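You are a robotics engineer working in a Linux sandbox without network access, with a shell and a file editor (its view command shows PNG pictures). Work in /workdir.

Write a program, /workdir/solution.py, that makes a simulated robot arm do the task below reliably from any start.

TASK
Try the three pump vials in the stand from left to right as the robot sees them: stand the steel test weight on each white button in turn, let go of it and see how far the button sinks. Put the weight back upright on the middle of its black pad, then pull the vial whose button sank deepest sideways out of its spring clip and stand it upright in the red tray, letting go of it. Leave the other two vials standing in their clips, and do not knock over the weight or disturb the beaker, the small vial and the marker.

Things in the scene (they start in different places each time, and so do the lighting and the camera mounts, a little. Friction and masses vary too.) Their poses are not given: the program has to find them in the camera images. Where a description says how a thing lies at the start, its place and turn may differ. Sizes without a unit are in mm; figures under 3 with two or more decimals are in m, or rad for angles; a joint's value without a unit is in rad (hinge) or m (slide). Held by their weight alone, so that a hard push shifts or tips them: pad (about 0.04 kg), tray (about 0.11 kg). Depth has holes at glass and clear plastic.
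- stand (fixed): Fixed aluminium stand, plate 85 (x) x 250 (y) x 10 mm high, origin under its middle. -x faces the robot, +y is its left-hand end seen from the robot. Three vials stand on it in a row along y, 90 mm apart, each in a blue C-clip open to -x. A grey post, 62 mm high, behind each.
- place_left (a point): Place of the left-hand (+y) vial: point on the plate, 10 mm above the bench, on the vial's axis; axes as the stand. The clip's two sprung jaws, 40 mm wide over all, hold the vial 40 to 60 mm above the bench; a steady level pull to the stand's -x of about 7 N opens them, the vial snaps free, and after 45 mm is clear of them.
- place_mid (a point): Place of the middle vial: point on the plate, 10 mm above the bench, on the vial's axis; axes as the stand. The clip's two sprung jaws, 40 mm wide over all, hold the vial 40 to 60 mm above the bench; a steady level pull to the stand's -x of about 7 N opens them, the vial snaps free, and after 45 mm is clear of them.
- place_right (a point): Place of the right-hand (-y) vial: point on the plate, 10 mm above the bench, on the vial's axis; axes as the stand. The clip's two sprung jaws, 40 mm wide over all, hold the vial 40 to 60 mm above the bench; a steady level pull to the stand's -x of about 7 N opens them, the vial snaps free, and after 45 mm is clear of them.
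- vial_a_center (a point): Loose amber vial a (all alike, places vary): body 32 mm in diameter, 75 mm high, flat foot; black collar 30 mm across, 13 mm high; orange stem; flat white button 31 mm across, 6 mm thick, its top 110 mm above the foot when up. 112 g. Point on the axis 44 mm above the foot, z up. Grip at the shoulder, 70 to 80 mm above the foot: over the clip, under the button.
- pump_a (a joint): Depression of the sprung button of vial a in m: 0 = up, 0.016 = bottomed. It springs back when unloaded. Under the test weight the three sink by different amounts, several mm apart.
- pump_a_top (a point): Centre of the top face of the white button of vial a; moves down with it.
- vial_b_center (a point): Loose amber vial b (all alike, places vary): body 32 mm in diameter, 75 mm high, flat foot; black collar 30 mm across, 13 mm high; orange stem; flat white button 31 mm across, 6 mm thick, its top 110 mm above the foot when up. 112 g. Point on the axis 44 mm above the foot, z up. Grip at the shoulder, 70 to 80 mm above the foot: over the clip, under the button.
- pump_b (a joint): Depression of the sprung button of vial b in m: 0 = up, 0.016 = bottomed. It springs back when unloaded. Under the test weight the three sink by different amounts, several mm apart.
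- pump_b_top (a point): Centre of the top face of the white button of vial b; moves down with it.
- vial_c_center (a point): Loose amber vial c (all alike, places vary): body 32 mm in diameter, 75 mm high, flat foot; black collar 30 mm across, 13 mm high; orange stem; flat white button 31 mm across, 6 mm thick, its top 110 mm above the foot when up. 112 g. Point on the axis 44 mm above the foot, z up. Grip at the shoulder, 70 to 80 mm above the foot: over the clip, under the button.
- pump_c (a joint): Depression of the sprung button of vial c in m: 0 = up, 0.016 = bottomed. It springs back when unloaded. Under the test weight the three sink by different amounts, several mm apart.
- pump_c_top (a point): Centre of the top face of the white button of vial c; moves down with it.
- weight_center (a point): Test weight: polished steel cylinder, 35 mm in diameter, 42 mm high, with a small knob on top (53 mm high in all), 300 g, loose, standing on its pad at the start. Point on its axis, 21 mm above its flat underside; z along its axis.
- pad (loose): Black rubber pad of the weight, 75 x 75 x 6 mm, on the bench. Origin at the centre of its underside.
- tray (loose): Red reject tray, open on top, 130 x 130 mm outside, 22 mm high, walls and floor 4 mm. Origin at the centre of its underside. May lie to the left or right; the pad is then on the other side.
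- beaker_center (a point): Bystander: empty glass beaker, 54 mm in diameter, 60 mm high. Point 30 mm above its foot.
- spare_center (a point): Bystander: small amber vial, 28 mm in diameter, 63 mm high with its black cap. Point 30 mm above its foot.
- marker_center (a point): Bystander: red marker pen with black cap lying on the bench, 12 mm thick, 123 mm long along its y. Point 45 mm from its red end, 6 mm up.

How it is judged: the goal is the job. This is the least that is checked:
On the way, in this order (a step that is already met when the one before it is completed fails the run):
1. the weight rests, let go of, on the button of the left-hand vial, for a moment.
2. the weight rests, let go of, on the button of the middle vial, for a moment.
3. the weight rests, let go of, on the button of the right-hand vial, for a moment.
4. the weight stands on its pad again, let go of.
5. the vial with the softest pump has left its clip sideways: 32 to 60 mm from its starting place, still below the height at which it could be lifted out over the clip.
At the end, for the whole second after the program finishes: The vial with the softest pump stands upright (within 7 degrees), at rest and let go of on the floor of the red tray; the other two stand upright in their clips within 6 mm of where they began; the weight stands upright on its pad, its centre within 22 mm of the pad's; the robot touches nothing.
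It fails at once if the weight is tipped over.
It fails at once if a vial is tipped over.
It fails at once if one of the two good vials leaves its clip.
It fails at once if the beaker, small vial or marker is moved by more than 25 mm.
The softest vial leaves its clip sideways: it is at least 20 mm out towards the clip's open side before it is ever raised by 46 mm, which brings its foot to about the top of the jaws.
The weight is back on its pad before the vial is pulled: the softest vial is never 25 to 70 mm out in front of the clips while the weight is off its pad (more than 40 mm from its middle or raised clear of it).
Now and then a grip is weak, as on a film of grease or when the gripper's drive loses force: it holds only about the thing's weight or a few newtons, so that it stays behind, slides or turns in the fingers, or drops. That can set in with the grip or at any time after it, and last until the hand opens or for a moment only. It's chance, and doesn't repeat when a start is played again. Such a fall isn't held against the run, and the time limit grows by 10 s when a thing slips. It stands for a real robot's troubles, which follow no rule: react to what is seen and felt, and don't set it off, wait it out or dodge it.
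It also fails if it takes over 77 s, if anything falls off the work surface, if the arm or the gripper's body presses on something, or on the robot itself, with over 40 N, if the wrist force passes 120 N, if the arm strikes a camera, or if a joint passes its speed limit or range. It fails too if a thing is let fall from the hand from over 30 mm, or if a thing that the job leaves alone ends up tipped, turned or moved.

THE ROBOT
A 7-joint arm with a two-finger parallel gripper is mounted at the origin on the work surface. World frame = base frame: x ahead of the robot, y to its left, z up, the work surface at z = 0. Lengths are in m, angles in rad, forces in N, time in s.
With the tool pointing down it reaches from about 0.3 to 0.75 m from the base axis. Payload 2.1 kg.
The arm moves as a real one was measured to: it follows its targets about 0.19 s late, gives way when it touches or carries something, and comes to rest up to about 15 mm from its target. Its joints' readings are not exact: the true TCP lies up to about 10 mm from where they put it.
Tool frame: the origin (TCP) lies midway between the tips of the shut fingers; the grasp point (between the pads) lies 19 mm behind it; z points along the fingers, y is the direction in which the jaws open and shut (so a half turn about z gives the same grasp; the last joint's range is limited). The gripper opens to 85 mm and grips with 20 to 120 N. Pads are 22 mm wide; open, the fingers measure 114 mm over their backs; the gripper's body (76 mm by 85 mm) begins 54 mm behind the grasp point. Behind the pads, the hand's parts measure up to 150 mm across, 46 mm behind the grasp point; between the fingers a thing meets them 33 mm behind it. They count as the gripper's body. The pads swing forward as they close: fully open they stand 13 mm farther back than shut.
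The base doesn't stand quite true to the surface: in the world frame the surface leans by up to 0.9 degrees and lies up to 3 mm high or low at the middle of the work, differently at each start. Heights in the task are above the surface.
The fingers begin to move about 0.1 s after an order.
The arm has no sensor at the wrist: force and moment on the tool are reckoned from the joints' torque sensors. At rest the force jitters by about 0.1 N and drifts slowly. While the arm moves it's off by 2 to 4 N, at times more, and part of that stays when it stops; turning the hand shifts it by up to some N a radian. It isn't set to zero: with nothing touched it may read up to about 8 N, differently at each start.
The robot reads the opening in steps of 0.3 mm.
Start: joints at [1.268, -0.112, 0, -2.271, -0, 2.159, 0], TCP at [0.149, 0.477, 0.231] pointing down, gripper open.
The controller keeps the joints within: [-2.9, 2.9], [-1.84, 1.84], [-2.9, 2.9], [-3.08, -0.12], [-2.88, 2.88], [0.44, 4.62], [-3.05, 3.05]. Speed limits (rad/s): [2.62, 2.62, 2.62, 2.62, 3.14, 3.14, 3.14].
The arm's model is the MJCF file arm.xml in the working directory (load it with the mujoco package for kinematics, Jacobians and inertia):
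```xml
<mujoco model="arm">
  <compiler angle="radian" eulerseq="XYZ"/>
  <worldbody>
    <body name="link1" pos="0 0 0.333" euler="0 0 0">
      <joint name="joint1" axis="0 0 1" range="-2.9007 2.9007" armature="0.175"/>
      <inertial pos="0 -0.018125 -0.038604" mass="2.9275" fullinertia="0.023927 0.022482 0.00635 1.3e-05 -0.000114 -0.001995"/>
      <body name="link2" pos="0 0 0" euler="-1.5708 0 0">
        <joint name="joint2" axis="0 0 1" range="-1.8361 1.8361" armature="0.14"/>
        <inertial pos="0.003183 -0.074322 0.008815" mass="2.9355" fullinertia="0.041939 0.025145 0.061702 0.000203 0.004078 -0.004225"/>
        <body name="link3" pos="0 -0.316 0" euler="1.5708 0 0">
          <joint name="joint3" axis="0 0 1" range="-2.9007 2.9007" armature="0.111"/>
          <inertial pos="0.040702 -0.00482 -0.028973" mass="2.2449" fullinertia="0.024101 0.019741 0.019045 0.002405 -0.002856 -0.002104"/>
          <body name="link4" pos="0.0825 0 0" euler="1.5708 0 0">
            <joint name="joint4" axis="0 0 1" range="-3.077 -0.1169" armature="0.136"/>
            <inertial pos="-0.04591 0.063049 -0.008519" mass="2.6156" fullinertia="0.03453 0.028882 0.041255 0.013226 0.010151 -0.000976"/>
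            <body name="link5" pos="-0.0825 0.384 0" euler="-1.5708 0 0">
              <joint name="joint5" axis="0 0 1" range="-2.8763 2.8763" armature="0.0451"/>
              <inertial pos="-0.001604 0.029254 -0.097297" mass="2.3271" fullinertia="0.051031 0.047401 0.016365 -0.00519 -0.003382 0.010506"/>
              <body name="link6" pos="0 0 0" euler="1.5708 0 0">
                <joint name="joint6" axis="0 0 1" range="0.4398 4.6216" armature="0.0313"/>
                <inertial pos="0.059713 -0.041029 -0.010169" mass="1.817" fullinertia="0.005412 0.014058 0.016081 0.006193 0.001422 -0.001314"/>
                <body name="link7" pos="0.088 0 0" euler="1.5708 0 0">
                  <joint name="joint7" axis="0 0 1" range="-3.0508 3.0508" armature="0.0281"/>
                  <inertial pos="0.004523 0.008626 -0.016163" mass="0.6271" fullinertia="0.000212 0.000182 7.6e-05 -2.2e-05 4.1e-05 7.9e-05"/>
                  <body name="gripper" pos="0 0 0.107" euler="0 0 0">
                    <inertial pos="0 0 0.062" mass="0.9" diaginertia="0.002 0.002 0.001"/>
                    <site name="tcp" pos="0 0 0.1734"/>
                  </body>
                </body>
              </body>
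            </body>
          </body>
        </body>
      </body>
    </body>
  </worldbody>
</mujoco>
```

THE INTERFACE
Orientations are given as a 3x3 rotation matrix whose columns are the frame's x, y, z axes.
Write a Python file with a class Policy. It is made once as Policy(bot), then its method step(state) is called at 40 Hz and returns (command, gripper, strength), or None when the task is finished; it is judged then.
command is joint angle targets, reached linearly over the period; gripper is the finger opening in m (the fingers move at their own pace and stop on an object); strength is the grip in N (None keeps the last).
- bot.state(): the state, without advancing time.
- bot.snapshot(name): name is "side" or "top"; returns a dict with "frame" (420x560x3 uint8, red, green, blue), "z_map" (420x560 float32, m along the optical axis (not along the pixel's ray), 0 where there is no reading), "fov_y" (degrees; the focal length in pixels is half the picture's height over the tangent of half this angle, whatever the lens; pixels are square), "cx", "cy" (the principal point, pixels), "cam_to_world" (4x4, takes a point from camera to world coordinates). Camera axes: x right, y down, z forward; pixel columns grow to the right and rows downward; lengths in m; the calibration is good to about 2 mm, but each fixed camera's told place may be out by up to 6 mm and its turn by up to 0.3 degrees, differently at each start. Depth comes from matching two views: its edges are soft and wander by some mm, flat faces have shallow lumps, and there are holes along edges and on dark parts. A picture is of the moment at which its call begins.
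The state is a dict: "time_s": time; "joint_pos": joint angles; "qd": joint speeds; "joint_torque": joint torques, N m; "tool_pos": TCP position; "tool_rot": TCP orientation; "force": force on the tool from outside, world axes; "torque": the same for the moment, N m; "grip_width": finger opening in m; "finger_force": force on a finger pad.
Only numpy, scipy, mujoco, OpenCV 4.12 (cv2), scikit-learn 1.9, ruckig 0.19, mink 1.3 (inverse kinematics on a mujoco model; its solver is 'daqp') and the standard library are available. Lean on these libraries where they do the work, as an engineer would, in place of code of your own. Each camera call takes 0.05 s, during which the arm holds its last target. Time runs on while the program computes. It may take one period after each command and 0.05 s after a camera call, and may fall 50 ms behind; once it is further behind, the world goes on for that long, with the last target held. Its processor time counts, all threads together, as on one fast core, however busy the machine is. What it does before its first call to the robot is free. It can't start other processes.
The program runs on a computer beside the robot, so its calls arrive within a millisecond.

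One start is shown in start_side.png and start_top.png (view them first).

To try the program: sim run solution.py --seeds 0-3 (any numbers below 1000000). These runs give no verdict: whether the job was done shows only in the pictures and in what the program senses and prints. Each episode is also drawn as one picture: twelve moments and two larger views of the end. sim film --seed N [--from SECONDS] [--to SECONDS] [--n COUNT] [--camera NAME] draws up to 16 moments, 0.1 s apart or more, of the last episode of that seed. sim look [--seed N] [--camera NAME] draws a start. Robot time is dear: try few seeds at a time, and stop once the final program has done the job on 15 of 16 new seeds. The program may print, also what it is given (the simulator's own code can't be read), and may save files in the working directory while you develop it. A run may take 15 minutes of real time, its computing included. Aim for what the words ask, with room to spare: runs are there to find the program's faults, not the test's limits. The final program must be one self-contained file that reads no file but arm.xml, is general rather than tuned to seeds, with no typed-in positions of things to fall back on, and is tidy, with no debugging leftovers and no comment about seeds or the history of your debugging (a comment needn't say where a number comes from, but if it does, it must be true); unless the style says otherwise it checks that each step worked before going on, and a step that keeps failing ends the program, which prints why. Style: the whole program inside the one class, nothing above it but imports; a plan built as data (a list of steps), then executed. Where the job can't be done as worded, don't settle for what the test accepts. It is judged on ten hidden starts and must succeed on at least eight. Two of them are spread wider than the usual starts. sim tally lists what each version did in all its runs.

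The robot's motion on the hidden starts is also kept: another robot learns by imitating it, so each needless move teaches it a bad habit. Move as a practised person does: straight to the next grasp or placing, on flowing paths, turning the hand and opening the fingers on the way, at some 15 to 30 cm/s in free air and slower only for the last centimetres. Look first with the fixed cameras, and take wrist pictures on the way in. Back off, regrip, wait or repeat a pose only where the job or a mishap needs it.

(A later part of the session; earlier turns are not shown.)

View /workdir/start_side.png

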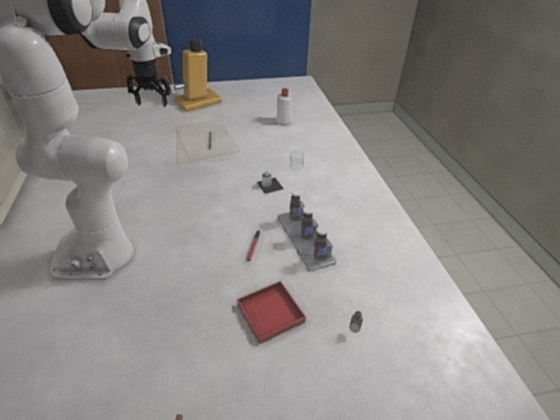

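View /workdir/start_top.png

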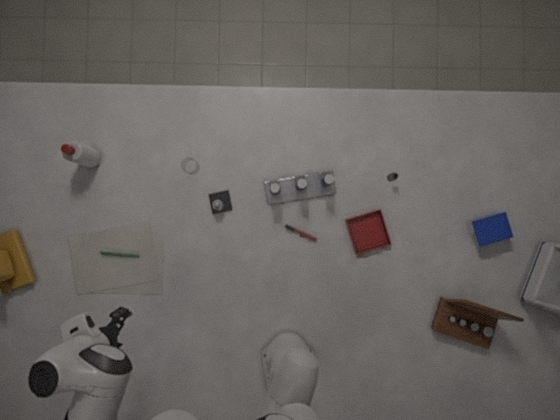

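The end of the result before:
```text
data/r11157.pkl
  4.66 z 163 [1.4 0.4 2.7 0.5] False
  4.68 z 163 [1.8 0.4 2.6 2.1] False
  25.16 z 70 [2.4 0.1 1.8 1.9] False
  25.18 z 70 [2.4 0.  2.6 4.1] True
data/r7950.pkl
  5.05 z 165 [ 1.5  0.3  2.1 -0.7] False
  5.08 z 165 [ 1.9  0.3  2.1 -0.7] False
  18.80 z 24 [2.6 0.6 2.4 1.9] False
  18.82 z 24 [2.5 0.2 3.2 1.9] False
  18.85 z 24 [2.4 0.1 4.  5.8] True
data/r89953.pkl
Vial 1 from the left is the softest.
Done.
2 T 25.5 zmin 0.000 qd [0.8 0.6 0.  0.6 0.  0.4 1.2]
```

```bash
cd /workdir && cat solution.py
```

```text
import itertools
from collections import deque
from types import SimpleNamespace

import cv2
import mink
import mujoco
import numpy as np
from scipy import ndimage, signal, spatial


class Policy:
    """Tries three pump vials with a test weight and moves the softest to the reject tray.

    Things are found with the top camera and then placed in the side camera's picture of the world.
    The hand is sighted with the side camera too, so the errors of camera and arm drop out: `offset`
    is where that camera sees the TCP less where the joints put it. A thing's place is that of the
    middle of its underside, its foot. Steps are generators that yield once a control period.
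    """

    class Failure(Exception):
        """The job cannot go on."""

    class Mishap(Exception):
        """A step went wrong and may be tried again."""

    UP = np.array([0.0, 0.0, 1.0])
    TICK = 0.025
    TRIES = 4

    PLATE_TOP, PAD_TOP, TRAY_FLOOR = 0.010, 0.006, 0.004
    VIAL_HEIGHT, VIAL_PITCH = 0.110, 0.090
    BUTTON_TOP = PLATE_TOP + VIAL_HEIGHT
    PRESS = 0.005          # how far the weight is lowered into a button's travel before it is let go
    OVERREACH = 0.012      # how far below its expected height a firm support is felt for
    PULL = 0.052           # level pull that clears the clip

    OPEN, AJAR = 0.060, 0.056
    FAST, BRISK, LIFTING, SLOW = 0.27, 0.16, 0.08, 0.05
    TURN_RATE, WRIST_RANGE = 1.5, 2.85
    FULL_STRENGTH = 120
    NEAREST = 0.34         # how near to the base axis the hand may pass

    # The arm's servo, fitted to recorded moves.
    JOINT_STIFFNESS = np.diag([47.0, 35, 59, 29, 41, 29, 12])
    JOINT_DAMPING = np.diag([5.7, 8.5, 7.1, 7.1, 4.3, 2.9, 1.4])
    HAND_STIFFNESS = np.diag([420.0, 420, 420, 12, 12, 12])
    HAND_DAMPING = np.diag([41.0, 41, 41, 1.6, 1.6, 1.6])
    FRICTION = np.array([0.9, 1.0, 0.4, 0.7, 0.5, 0.75, 0.35])

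    def __init__(self, bot):
        cv2.setNumThreads(1)
        self.bot = bot
        self.model = mujoco.MjModel.from_xml_path("arm.xml")
        self.arm = mink.Configuration(self.model)
        self.tool_task = mink.FrameTask("tcp", "site", 1.0, 1.0)
        self.elbow_task = mink.PostureTask(self.model, [0, 0, 0.02, 0, 0, 0, 0])
        self.elbow_task.set_target(np.zeros(7))

        # `grip`: the TCP's height above the foot when held; `load`: weight in N; `margin`: room kept under it
        # on the way; `rebound`: how far the button it stands on will follow it up.
        self.weight = SimpleNamespace(name="weight", width=0.035, height=0.053, grip=0.010, strength=80,
                                      load=2.9, margin=0.025, foot=None, rebound=0.0)
        self.vial = SimpleNamespace(name="vial", width=0.032, height=self.VIAL_HEIGHT, grip=0.061, strength=100,
                                    load=1.1, margin=0.035, foot=None)
        self.sinks, self.vial_offsets = {}, {}
        self.held, self.held_width, self.faltered = None, 0.0, False
        self.ahead = self.hang = 0.0    # the held thing's foot: along the tool's x, and below the TCP
        self.offset = np.zeros(3)

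        self.state = bot.state()
        self.clock = self.state["time_s"]
        self.opening, self.strength = self.state["grip_width"], self.weight.strength
        self.arm.update(self.state["joint_pos"])
        self.lead = np.append(self.state["tool_pos"], np.arctan2(*self.state["tool_rot"][1::-1, 0]))
        self.route = deque()
        self.window = np.hanning(22)[1:-1] / np.hanning(22).sum()
        self.trail = deque([self.lead] * len(self.window), len(self.window))
        self.poses, self.joints = deque([self.lead] * 5, 5), deque([self.arm.q] * 6, 6)
        self.recent = deque([self.state] * 28, 28)
        self.trim, self.slide_sense, self.load = np.zeros(7), np.zeros(7), 0.0
        self.trimming = True

        self.plan = [
            ("look over the bench", self.survey, ()),
            ("try the left pump", self.try_pump, (0,)),
            ("try the middle pump", self.try_pump, (1,)),
            ("try the right pump", self.try_pump, (2,)),
            ("put the weight back", self.return_weight, ()),
            ("choose the softest vial", self.choose_softest, ()),
            ("move it to the tray", self.reject_vial, ()),
            ("check the result", self.inspect, ()),
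        ]
        self.script = self.execute()

    def step(self, state):
        self.state = state
        self.recent.append(state)
        try:
            next(self.script)
        except StopIteration:
            return None
        self.state = self.bot.state()
        ticks = round((self.state["time_s"] - self.clock) / self.TICK)
        self.clock = self.state["time_s"]
        for _ in range(ticks if 1 <= ticks <= 4 else 1):
            self.advance()
        return self.servo(), self.opening, self.strength

    def execute(self):
        for name, action, args in self.plan:
            try:
                for _ in range(self.TRIES):
                    try:
                        yield from action(*args)
                        break
                    except self.Mishap as mishap:
                        print(f"{self.clock:.1f} s, {name}: {mishap}")
                else:
                    raise self.Failure(f"it went wrong {self.TRIES} times")
            except self.Failure as why:
                print(f"Stopped, could not {name}: {why}")
                return
        print("Done.")

    # ------------------------------------------------------------------ steps of the plan

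    def survey(self):
        self.read_scene(self.look("top", 2), self.look("side", 2))
        yield

    def try_pump(self, index):
        button = self.vials[index] + self.VIAL_HEIGHT * self.UP
        yield from self.take_weight()
        yield from self.carry_weight(button, self.facing(button))
        yield from self.lower(button - self.PRESS * self.UP, firm=False)
        self.vial_offsets[index] = self.offset
        self.weight.foot = self.held_foot()
        yield from self.release(self.AJAR)
        readings = []
        while len(readings) < 2 or abs(readings[-1] - readings[-2]) > 0.001:
            if len(readings) == 6:
                raise self.Mishap("the button does not come to rest")
            yield from self.pause(0.3)
            view = self.look("side", 2)
            readings.append(self.read_sink(view, self.vials[index]))
        sink = np.mean(readings[-2:])
        self.weight.foot[2], self.weight.rebound = button[2] - sink, sink
        self.confirm_weight(view, "button")
        self.sinks[index] = sink
        print(f"Button {index + 1} sank {1000 * sink:.1f} mm.")

    def return_weight(self):
        weight = self.weight
        if weight.foot is None:
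            yield from self.search(weight)
        if self.apart(weight.foot, self.pad) > 0.008:
            yield from self.take_weight()
            yield from self.carry_weight(self.pad, self.free_yaw(self.pad, weight, self.facing(self.pad)))
            yield from self.lower(self.pad, firm=True)
            yield from self.release(self.OPEN)
            weight.foot, weight.rebound = self.pad, 0.0
            if self.in_view(self.pad):
                self.confirm_weight(self.look("side"), "pad")
        self.obstacles = np.vstack([self.obstacles, self.pad + self.cylinder(0.0175, 0.042, 0.053)])

    def choose_softest(self):
        self.softest = max(self.sinks, key=self.sinks.get)
        self.vial.foot = self.vials[self.softest]
        self.obstacles = self.obstacles[self.apart(self.obstacles, self.vial.foot) > 0.024]
        print(f"Vial {self.softest + 1} from the left is the softest.")
        yield

    def reject_vial(self):
        vial, place = self.vial, self.vials[self.softest]
        if vial.foot is None:
            yield from self.search(vial)
        clipped = self.apart(vial.foot, place) < 0.015
        yaw = np.arctan2(*-self.out[1::-1])
        yield from self.reach(vial, yaw if clipped else self.free_yaw(vial.foot, vial, yaw),
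                              self.vial_offsets[self.softest] if clipped else None)
        yield from self.close(vial)
        if clipped:
            self.go(place + (vial.grip + 0.003) * self.UP + self.PULL * self.out, yaw, 0.07)
        yaw = self.free_yaw(self.tray, vial, self.lead[3])
        self.travel(self.tray + vial.grip * self.UP, yaw, lift=0.02, descent=0.045)
        start = self.here()
        yield from self.until(lambda: self.faltered or np.linalg.norm(self.here() - start) > 0.008)
        if self.faltered:
            self.halt()
            self.go(start, self.lead[3], self.SLOW)
            yield from self.settle()
            yield from self.release(self.OPEN)
            raise self.Mishap("the grip on the vial gave way")
        yield from self.until(lambda: not self.route)
        yield from self.lower(self.tray, firm=True)
        yield from self.release(self.OPEN)
        self.go(self.here() + 0.075 * self.UP, yaw, self.BRISK)
        yield from self.settle()

    def inspect(self):
        view = self.look("side", 2)
        hand = [(part, None) for part, _ in self.hand_parts(self.state["tool_pos"] + self.offset)]
        if self.match(view, self.vial_parts(self.tray) + hand, 6)[1] < 0.45:
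            raise self.Failure("no vial is seen standing in the tray")
        yield

    # ------------------------------------------------------------------ picking and placing

    def take_weight(self):
        weight = self.weight
        if weight.foot is None:
            yield from self.search(weight)
        yaw = self.lead[3] if self.beside(weight) else self.free_yaw(weight.foot, weight, self.facing(weight.foot))
        yield from self.reach(weight, yaw)
        yield from self.close(weight)

    def carry_weight(self, foot, yaw):
        """Lifts the weight, sees that it comes along, and brings it above a place."""
        weight, start = self.weight, self.state["tool_pos"]
        gripped = self.look("side")
        self.travel(foot + weight.grip * self.UP, yaw, lift=weight.rebound + 0.028, descent=0.028)
        yield from self.until(lambda: self.state["tool_pos"][2] > start[2] + max(weight.rebound + 0.008, 0.011))
        view, _ = self.sight_load()
        moved = self.state["tool_pos"] - start
        slide = self.track_slide(gripped, view, moved) if self.in_view(weight.foot) else 0.0
        self.hang += slide
        if slide > 0.006 or self.grip_is_weak(weight):
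            self.halt()
            yield from self.lower(weight.foot, firm=not weight.rebound)
            yield from self.release(self.AJAR)
            raise self.Mishap("the weight slipped as it was lifted")
        yield from self.until(lambda: not self.route)
        if self.faltered or self.apart(foot, weight.foot) > 1.2 * self.VIAL_PITCH:
            _, slide = self.sight_load()
            if slide > (0.006 if self.faltered else 0.010):
                print(f"{self.clock:.1f} s: the weight has slid {1000 * slide:.0f} mm in the fingers")
                self.hang += slide
                self.go(foot + (self.hang + 0.022) * self.UP, yaw, self.BRISK)

    def beside(self, thing):
        """Whether the hand is already down at a thing or straight above it."""
        return self.apart(self.here(), thing.foot) < 0.045 and self.here()[2] < thing.foot[2] + thing.height + 0.03

    def reach(self, thing, yaw, known_offset=None):
        grip = thing.foot + thing.grip * self.UP
        if not self.beside(thing):
            self.opening = self.OPEN
            leaving = self.here()[2] < self.weight.height + 0.02
            self.travel(grip, yaw, lift=0.06 * leaving, descent=thing.height - thing.grip + 0.025)
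            if known_offset is None:
                yield from self.until(lambda: not self.route)
                if not any(self.sight_hand(self.look("side")) for _ in range(self.TRIES)):
                    raise self.Failure("the side camera does not show the hand")
            else:
                yield from self.until(lambda: len(self.route) < 20)
                self.offset = known_offset
        elif self.apart(self.here(), grip) < 0.005:
            if abs(self.here()[2] - grip[2]) < 0.003:
                return
            grip[:2] = self.route_end()[:2]
        self.descend(grip, yaw)
        yield from self.settle()

    def close(self, thing):
        self.trimming = False
        self.opening, self.strength = 0.0, thing.strength
        yield from self.until(lambda: not self.grip_is_weak(thing), 0.8)
        yield from self.pause(0.075)
        width = self.state["grip_width"]
        if not -0.007 < width - thing.width < 0.003:
            yield from self.release(self.OPEN)
            thing.foot = None
            raise self.Mishap(f"the fingers did not close on the {thing.name}")
        if self.grip_is_weak(thing):
            yield from self.release(self.AJAR)
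            raise self.Mishap(f"the grip on the {thing.name} is weak")
        self.held, self.held_width, self.hang, self.faltered = thing, width, thing.grip, False
        self.ahead = (thing.foot - self.here())[:2] @ self.state["tool_rot"][:2, 0]

    def grip_is_weak(self, thing):
        return self.state["finger_force"] < 0.8 * thing.strength

    def held_foot(self):
        return self.here() + self.ahead * self.state["tool_rot"][:, 0] - self.hang * self.UP

    def lower(self, foot, firm):
        """Lowers the held thing to a place; onto a firm one, until it is felt to stand."""
        yaw = self.route[-1][0][3] if self.route else self.lead[3]
        spot = foot + self.hang * self.UP - self.ahead * np.array([np.cos(yaw), np.sin(yaw), 0])
        self.descend(spot, yaw)
        if firm:
            self.go(spot - self.OVERREACH * self.UP, yaw, 0.03)
        yield from self.until(lambda: self.touching(spot) or self.arrived())
        if self.touching(spot):
            self.halt()
            self.trimming = False
        elif not firm:
            yield from self.settle()
        if self.apart(self.here(), spot) > 0.01:
            raise self.Failure(f"the {self.held.name} is not over its place")

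    def touching(self, spot):
        """Whether the hand, straight above a spot, has stalled behind its descent and is being pushed up."""
        heights = [state["tool_pos"][2] for state in self.recent]
        push = [state["force"][2] for state in self.recent]
        return (self.apart(self.here(), spot) < 0.007
                and self.poses[0][2] - self.poses[3][2] > 0.001
                and abs(heights[-4] - heights[-1]) < 0.0007
                and heights[-1] - self.poses[0][2] > 0.0015
                and min(push[-2:]) - np.median(push[:-6]) > 3.0)

    def release(self, opening):
        self.held, self.opening, self.trimming = None, opening, False
        yield from self.until(lambda: self.state["grip_width"] > opening - 0.006, 1.0)

    def let_slip(self):
        """The thing has left the fingers: it stands where it stood, or has to be searched for."""
        thing = self.held
< truncated lines 320-575 >
...7)))):
            points = self.at_height(top, self.top_bench, pixels, 0.012)
            middle, sides, _ = cv2.minAreaRect(points[:, :2].astype(np.float32))
            boxes.append((abs(np.array(sides) - 0.13).max(), *middle, 0.0))
        if not boxes or min(boxes)[0] > 0.04:
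            raise self.Mishap("the red tray is not seen")
        return np.array(min(boxes)[1:])

    def find_pad(self, top, spots):
        """Finds the black square under one of the things as tall as the weight; returns its corners and that thing."""
        found = []
        for spot, turn in itertools.product(spots, np.radians(np.arange(0, 90, 5))):
            foot = self.at_height(top, self.top_bench, self.project(top, spot), 0.048) - 0.042 * self.UP
            angles = turn + np.pi / 2 * np.arange(4)
            square = 0.053 * np.c_[np.cos(angles), np.sin(angles), np.zeros(4)]
            shift, quality = self.match(top, [(foot + square, 0.2)], 8)
            middle = self.at_height(top, self.top_bench, self.project(top, foot) + shift, self.PAD_TOP)
            if quality > 0.55 and self.apart(middle, spot) < 0.035:
                found.append((quality, middle + square, spot))
        if not found:
            raise self.Mishap("the weight is not seen on its pad")
        return max(found, key=lambda entry: entry[0])[1:]

    def shift_at_pad(self, side, corners, spot):
        """The shift between the two cameras' worlds at the pad, or that at the stand if the pad is hidden."""
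        slab = np.vstack([self.on_bench(corners + self.top_shift, height) for height in (0.0, self.PAD_TOP)])
        weight = self.on_bench(spot + self.top_shift, self.PAD_TOP) + self.cylinder(0.024, 0, 0.06)
        shift, quality = self.match(side, [(slab, 0.2), (weight, None)], 4)
        if quality < 0.7:
            return self.top_shift
        seen = self.at_height(side, self.bench, self.project(side, slab.mean(0)) + shift, self.PAD_TOP / 2)
        return (seen - corners.mean(0)) * (1, 1, 0)

    def place_weight(self, top, side, spot, support, shift):
        """The foot of a standing weight, from its top in the top view and its wall in the side view."""
        spot = self.at_height(top, self.top_bench, self.project(top, spot), support + 0.042)
        foot = self.on_bench(spot + shift, support)
        seen = None if self.hidden(foot) else self.weight_in_depth(side, foot)
        if seen is None:
            return foot
        trust = 1 / (1 + (0.6 * np.linalg.norm(foot - side.eye) ** 2) ** 2)
        return foot + trust * (seen - foot) * (1, 1, 0)

    # ------------------------------------------------------------------ watching the work

    def weight_in_depth(self, view, foot):
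        """The weight's foot near an expected one, along the line of sight and in height; None if not seen."""
        yaw = self.facing(foot)
        away = np.array([np.cos(yaw), np.sin(yaw), 0])
        window = np.argwhere(np.ones((21, 51))) - (10, 25)
        pixels = self.in_frame(view, self.project(view, foot + 0.02 * self.UP) + window)
        points = view.eye + self.rays(view, pixels) * view.depth[pixels[:, 1], pixels[:, 0], None] - foot
        across, along, up = (points @ np.c_[np.cross(away, self.UP), away, self.UP]).T
        keep = (abs(across) < 0.009) & (along > -0.036) & (along < 0.018) & (up > 0.004) & (up < 0.058)
        axis, up = along[keep] + np.sqrt(0.017 ** 2 - across[keep] ** 2), up[keep]
        if len(up) < 15:
            return None
        wall = np.percentile(axis, 25)
        rim = up[(axis > wall + 0.006) & (axis < wall + 0.016) & (up > np.percentile(up, 90) - 0.014)]
        rim = np.median(rim) if len(rim) > 2 else np.percentile(up, 90)
        side = axis[(up < rim - 0.006) & (up > rim - 0.034)]
        return foot + (np.median(side) if len(side) > 8 else wall) * away + (rim - 0.044) * self.UP

    def confirm_weight(self, view, where):
        seen = self.weight_in_depth(view, self.weight.foot)
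        if seen is None or np.linalg.norm(seen - self.weight.foot) > 0.015:
            self.weight.foot = None
            raise self.Mishap(f"the weight is not seen standing on the {where}")
        self.weight.foot = self.weight.foot + 0.3 * (seen - self.weight.foot) * (1, 1, 0)

    def sight_load(self):
        """Updates `offset` and `ahead`; returns the view and roughly how far the weight has slid down."""
        view = self.look("side")
        self.sight_hand(view)
        foot = self.held_foot()
        seen = self.weight_in_depth(view, foot) if self.in_view(foot) else None
        if seen is None:
            return view, 0.0
        self.ahead += 0.35 * (seen - foot)[:2] @ self.state["tool_rot"][:2, 0]
        return view, foot[2] - seen[2]

    def shades_on(self, view, foot, radii, levels):
        """The picture's shades on arcs of a round thing that face the camera, a row for each arc."""
        angles = self.facing(foot) + np.pi + np.linspace(-0.6, 0.6, 7)
        arcs = np.dstack(np.broadcast_arrays(
            np.outer(radii, np.cos(angles)), np.outer(radii, np.sin(angles)), levels[:, None]))
        return cv2.remap(view.grey, self.project(view, foot + arcs).astype(np.float32), None, cv2.INTER_LANCZOS4)

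    def track_slide(self, before, after, moved):
        """How far the weight fell behind a hand that moved between two views, by the look of its rim and knob."""
        way = np.linspace(0, 1, 24)
        radii = np.interp(way, [0.5, 1], [0.0175, 0.004])
        levels = np.interp(way, [0, 0.5, 0.8, 1], [0.018, 0.042, 0.042, 0.053])
        foot, slides = self.weight.foot, np.arange(0, moved[2] + 0.002, 0.001)
        looks = [self.shades_on(after, foot + moved - slide * self.UP, radii, levels).ravel() for slide in slides]
        likeness = np.corrcoef(self.shades_on(before, foot, radii, levels).ravel(), looks)[0, 1:]
        return slides[likeness.argmax()] if likeness.max() > max(0.65, likeness[0] + 0.15) else 0.0

    def read_sink(self, view, foot):
        """How far a button is down, from its lower edge against the black collar."""
        step, span = 0.00025, 26
        levels = np.arange(0.078, 0.114, step)
        shade = self.shades_on(view, foot, 0.0155, levels).mean(1)
        slope = ndimage.gaussian_filter1d(shade, 4, order=1)
        # The lowest strong edge counts: the weight's shadow on the button may add another above it.
        peaks, _ = signal.find_peaks(slope[span:-span], height=0.5 * slope[span:-span].max())
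        if not len(peaks):
            raise self.Mishap("the button's edge is not seen")
        edge = span + peaks[0]
        rise = np.clip(slope[edge - span:edge + span] - 0.3 * slope[edge], 0, None)
        return 0.104 - np.average(levels[edge - span:edge + span], weights=rise + 1e-9)

    def sight_hand(self, view):
        """Updates `offset` from the hand's outline and the depth of its round body; says whether it was seen."""
        pos, axis = self.state["tool_pos"], self.state["tool_rot"][:, 2]
        shift, quality = self.match(view, self.hand_parts(pos), 9)
        middle = pos - 0.09 * axis
        ray = self.rays(view, self.project(view, middle) + shift)
        offset = view.eye + ray * ((middle - view.eye) @ view.rot[:, 2]) - middle
        front = np.cross(axis, np.cross(view.eye - pos, axis))
        front /= np.linalg.norm(front)
        angles = np.linspace(-0.5, 0.5, 11)
        arc = np.outer(np.cos(angles), front) + np.outer(np.sin(angles), np.cross(front, axis))
        rings = [(0.037, back) for back in np.linspace(0.138, 0.168, 8)]
        rings += [(0.0443, back) for back in np.linspace(0.19, 0.22, 8)]
        skin = np.vstack([pos + offset - back * axis + radius * arc for radius, back in rings])
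        cols, rows = self.in_frame(view, self.project(view, skin)).T
        gaps = view.depth[rows, cols] - (skin - view.eye) @ view.rot[:, 2]
        gaps = gaps[abs(gaps) < 0.03]
        if quality < 0.45 or len(gaps) < 30:
            return False
        self.offset = offset + ray * np.median(gaps)
        return True

    # ------------------------------------------------------------------ shapes, as (convex part, shade)

    @staticmethod
    def cylinder(radius, low, high):
        turn = np.linspace(0, 2 * np.pi, 24, endpoint=False)
        ring = radius * np.c_[np.cos(turn), np.sin(turn)]
        return np.c_[np.vstack([ring, ring]), np.repeat([low, high], 24)]

    def vial_parts(self, foot):
        return [(foot + self.cylinder(0.016, 0, 0.075), 0.3), (foot + self.cylinder(0.015, 0.075, 0.088), 0.2),
                (foot + self.cylinder(0.0155, 0.104, 0.110), 0.55), (foot + self.cylinder(0.0155, 0.110, 0.110), 1.1)]

    def hand_parts(self, pos):
        """The gripper's linkage at its present opening and turn, with the TCP at `pos`."""
        def link(a, b, radius, depth):
            return np.array([(x, y + dy, z + dz) for x in (-depth, depth) for y, z in (a, b)
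                             for dy, dz in ((radius, 0), (-radius, 0), (0, radius), (0, -radius))])

        spread = self.state["grip_width"] / 2 - 0.005
        swing = np.array([spread, np.sqrt(0.05715 ** 2 - spread ** 2)])
        angle = 0.59 - np.arctan2(*swing)
        inner, outer = np.array([0.0132, 0.0717]), np.array([0.0306, 0.0657])
        elbow, knuckle = outer + 0.031 * np.array([np.cos(angle), np.sin(angle)]), inner + swing
        finger = [link(outer, elbow, 0.002, 0.011), link(elbow, outer + swing, 0.005, 0.011),
                  link(inner, knuckle, 0.004, 0.018), link(knuckle, outer + swing, 0.003, 0.010),
                  link(knuckle + (-0.004, 0.004), knuckle + (-0.004, 0.039), 0.005, 0.011)]
        black = finger + [part * (1, -1, 1) for part in finger]
        black += [self.cylinder(0.036, -0.01, 0.053), link((-0.024, 0.075), (0.024, 0.075), 0.011, 0.021)]
        parts = [(part, 0.2) for part in black]
        parts += [(self.cylinder(0.044, -0.02, -0.008), 0.8), (self.cylinder(0.06, -0.1, -0.03), None)]
        rot = self.state["tool_rot"]
        return [(pos + (part - (0, 0, 0.1734)) @ rot.T, shade) for part, shade in parts]

    # ------------------------------------------------------------------ cameras

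    def look(self, camera, count=1):
        self.state = self.bot.state()
        return self.develop([self.bot.snapshot(camera) for _ in range(count)])

    @staticmethod
    def develop(shots):
        """Averages snapshots from one camera into a view."""
        shot = shots[0]
        depths = np.array([s["z_map"] for s in shots])
        rgb = np.mean([s["frame"] for s in shots], axis=0, dtype=np.float32)
        return SimpleNamespace(
            rgb=rgb, grey=cv2.cvtColor(rgb, cv2.COLOR_RGB2GRAY),
            depth=depths.sum(0) / np.maximum((depths > 0).sum(0), 1),
            focal=rgb.shape[0] / 2 / np.tan(np.radians(shot["fov_y"]) / 2),
            centre=np.array([shot["cx"], shot["cy"]]),
            rot=shot["cam_to_world"][:3, :3], eye=shot["cam_to_world"][:3, 3])

    @staticmethod
    def project(view, points):
        local = (points - view.eye) @ view.rot
        return local[..., :2] / local[..., 2:] * view.focal + view.centre

    @staticmethod
    def in_frame(view, pixels):
        return np.clip(np.round(pixels).astype(int), 0, np.array(view.depth.shape[::-1]) - 1)

    @staticmethod
    def rays(view, pixels):
        return (pixels - view.centre) / view.focal @ view.rot[:, :2].T + view.rot[:, 2]

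    def cloud(self, view):
        rows, cols = np.indices(view.depth.shape)
        return view.eye + self.rays(view, np.dstack([cols, rows])) * view.depth[..., None]

    @staticmethod
    def in_reach(points):
        radius = np.hypot(points[..., 0], points[..., 1])
        return (points[..., 0] > 0.18) & (radius > 0.25) & (radius < 0.88) & (abs(points[..., 1]) < 0.55)

    def fit_bench(self, view):
        """The bench as a camera sees it: z = a x + b y + c."""
        points = self.cloud(view)[::2, ::2]
        points = points[self.in_reach(points) & (abs(points[..., 2]) < 0.03)]
        rows = np.c_[points[:, :2], np.ones(len(points))]
        keep = np.ones(len(points), bool)
        for limit in (0.01, 0.007, 0.005, 0.005):
            bench = np.linalg.lstsq(rows[keep], points[keep, 2], rcond=None)[0]
            keep = abs(rows @ bench - points[:, 2]) < limit
        return bench

    @staticmethod
    def height(bench, points):
        return points[..., 2] - points[..., :2] @ bench[:2] - bench[2]

    def on_bench(self, points, height):
        return points + np.multiply.outer(height - self.height(self.bench, points), self.UP)

    def at_height(self, view, bench, pixels, height):
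        rays = self.rays(view, pixels)
        depth = (height - self.height(bench, view.eye)) / (rays[..., 2] - rays[..., :2] @ bench[:2])
        return view.eye + rays * depth[..., None]

    @staticmethod
    def blobs(mask):
        found = ndimage.value_indices(ndimage.label(mask)[0], ignore_value=0).values()
        return [np.c_[cols, rows] for rows, cols in found]

    @staticmethod
    def edges(image):
        return np.dstack([cv2.Sobel(image, cv2.CV_32F, 1, 0), cv2.Sobel(image, cv2.CV_32F, 0, 1)])

    def match(self, view, parts, reach, ground=1.0):
        """Draws parts, back to front, and slides their edges over the picture by up to `reach` pixels.

        A part whose shade is None hides what is behind it. Returns the best shift and its correlation.
        """
        fine, zoom = 8, 15
        outlines = [(self.project(view, points), shade) for points, shade in parts]
        drawn = np.vstack([outline for outline, shade in outlines if shade is not None])
        low = np.floor(drawn.min(0)).astype(int) - 4
        size = np.ceil(drawn.max(0)).astype(int) + 5 - low
        shades = np.full(size[::-1] * fine, ground, np.float32)
        counted = np.ones_like(shades)
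        for outline, shade in outlines:
            hull = cv2.convexHull(np.round((outline - low + 0.5) * fine - 0.5).astype(np.int32))
            cv2.fillConvexPoly(counted, hull, float(shade is not None))
            if shade is not None:
                cv2.fillConvexPoly(shades, hull, shade)
        shades, counted = (cv2.resize(a, tuple(size), interpolation=cv2.INTER_AREA) for a in (shades, counted))
        model = self.edges(cv2.GaussianBlur(shades, (0, 0), 0.6)) * counted[..., None]
        middle = low + (size - 1) / 2
        patch = cv2.getRectSubPix(view.grey, tuple(size + 2 * reach), tuple(middle))
        score = cv2.matchTemplate(self.edges(patch), model, cv2.TM_CCORR)
        peak = cv2.minMaxLoc(cv2.resize(score, None, fx=zoom, fy=zoom, interpolation=cv2.INTER_LANCZOS4))[3]
        shift = (np.array(peak) + 0.5) / zoom - 0.5 - reach
        power = (model ** 2).sum(2)
        near = power > 0.02 * power.max()
        found = self.edges(cv2.getRectSubPix(view.grey, tuple(size), tuple(middle + shift)))[near]
        return shift, (found * model[near]).sum() / np.sqrt(power[near].sum() * (found ** 2).sum() + 1e-9)
```

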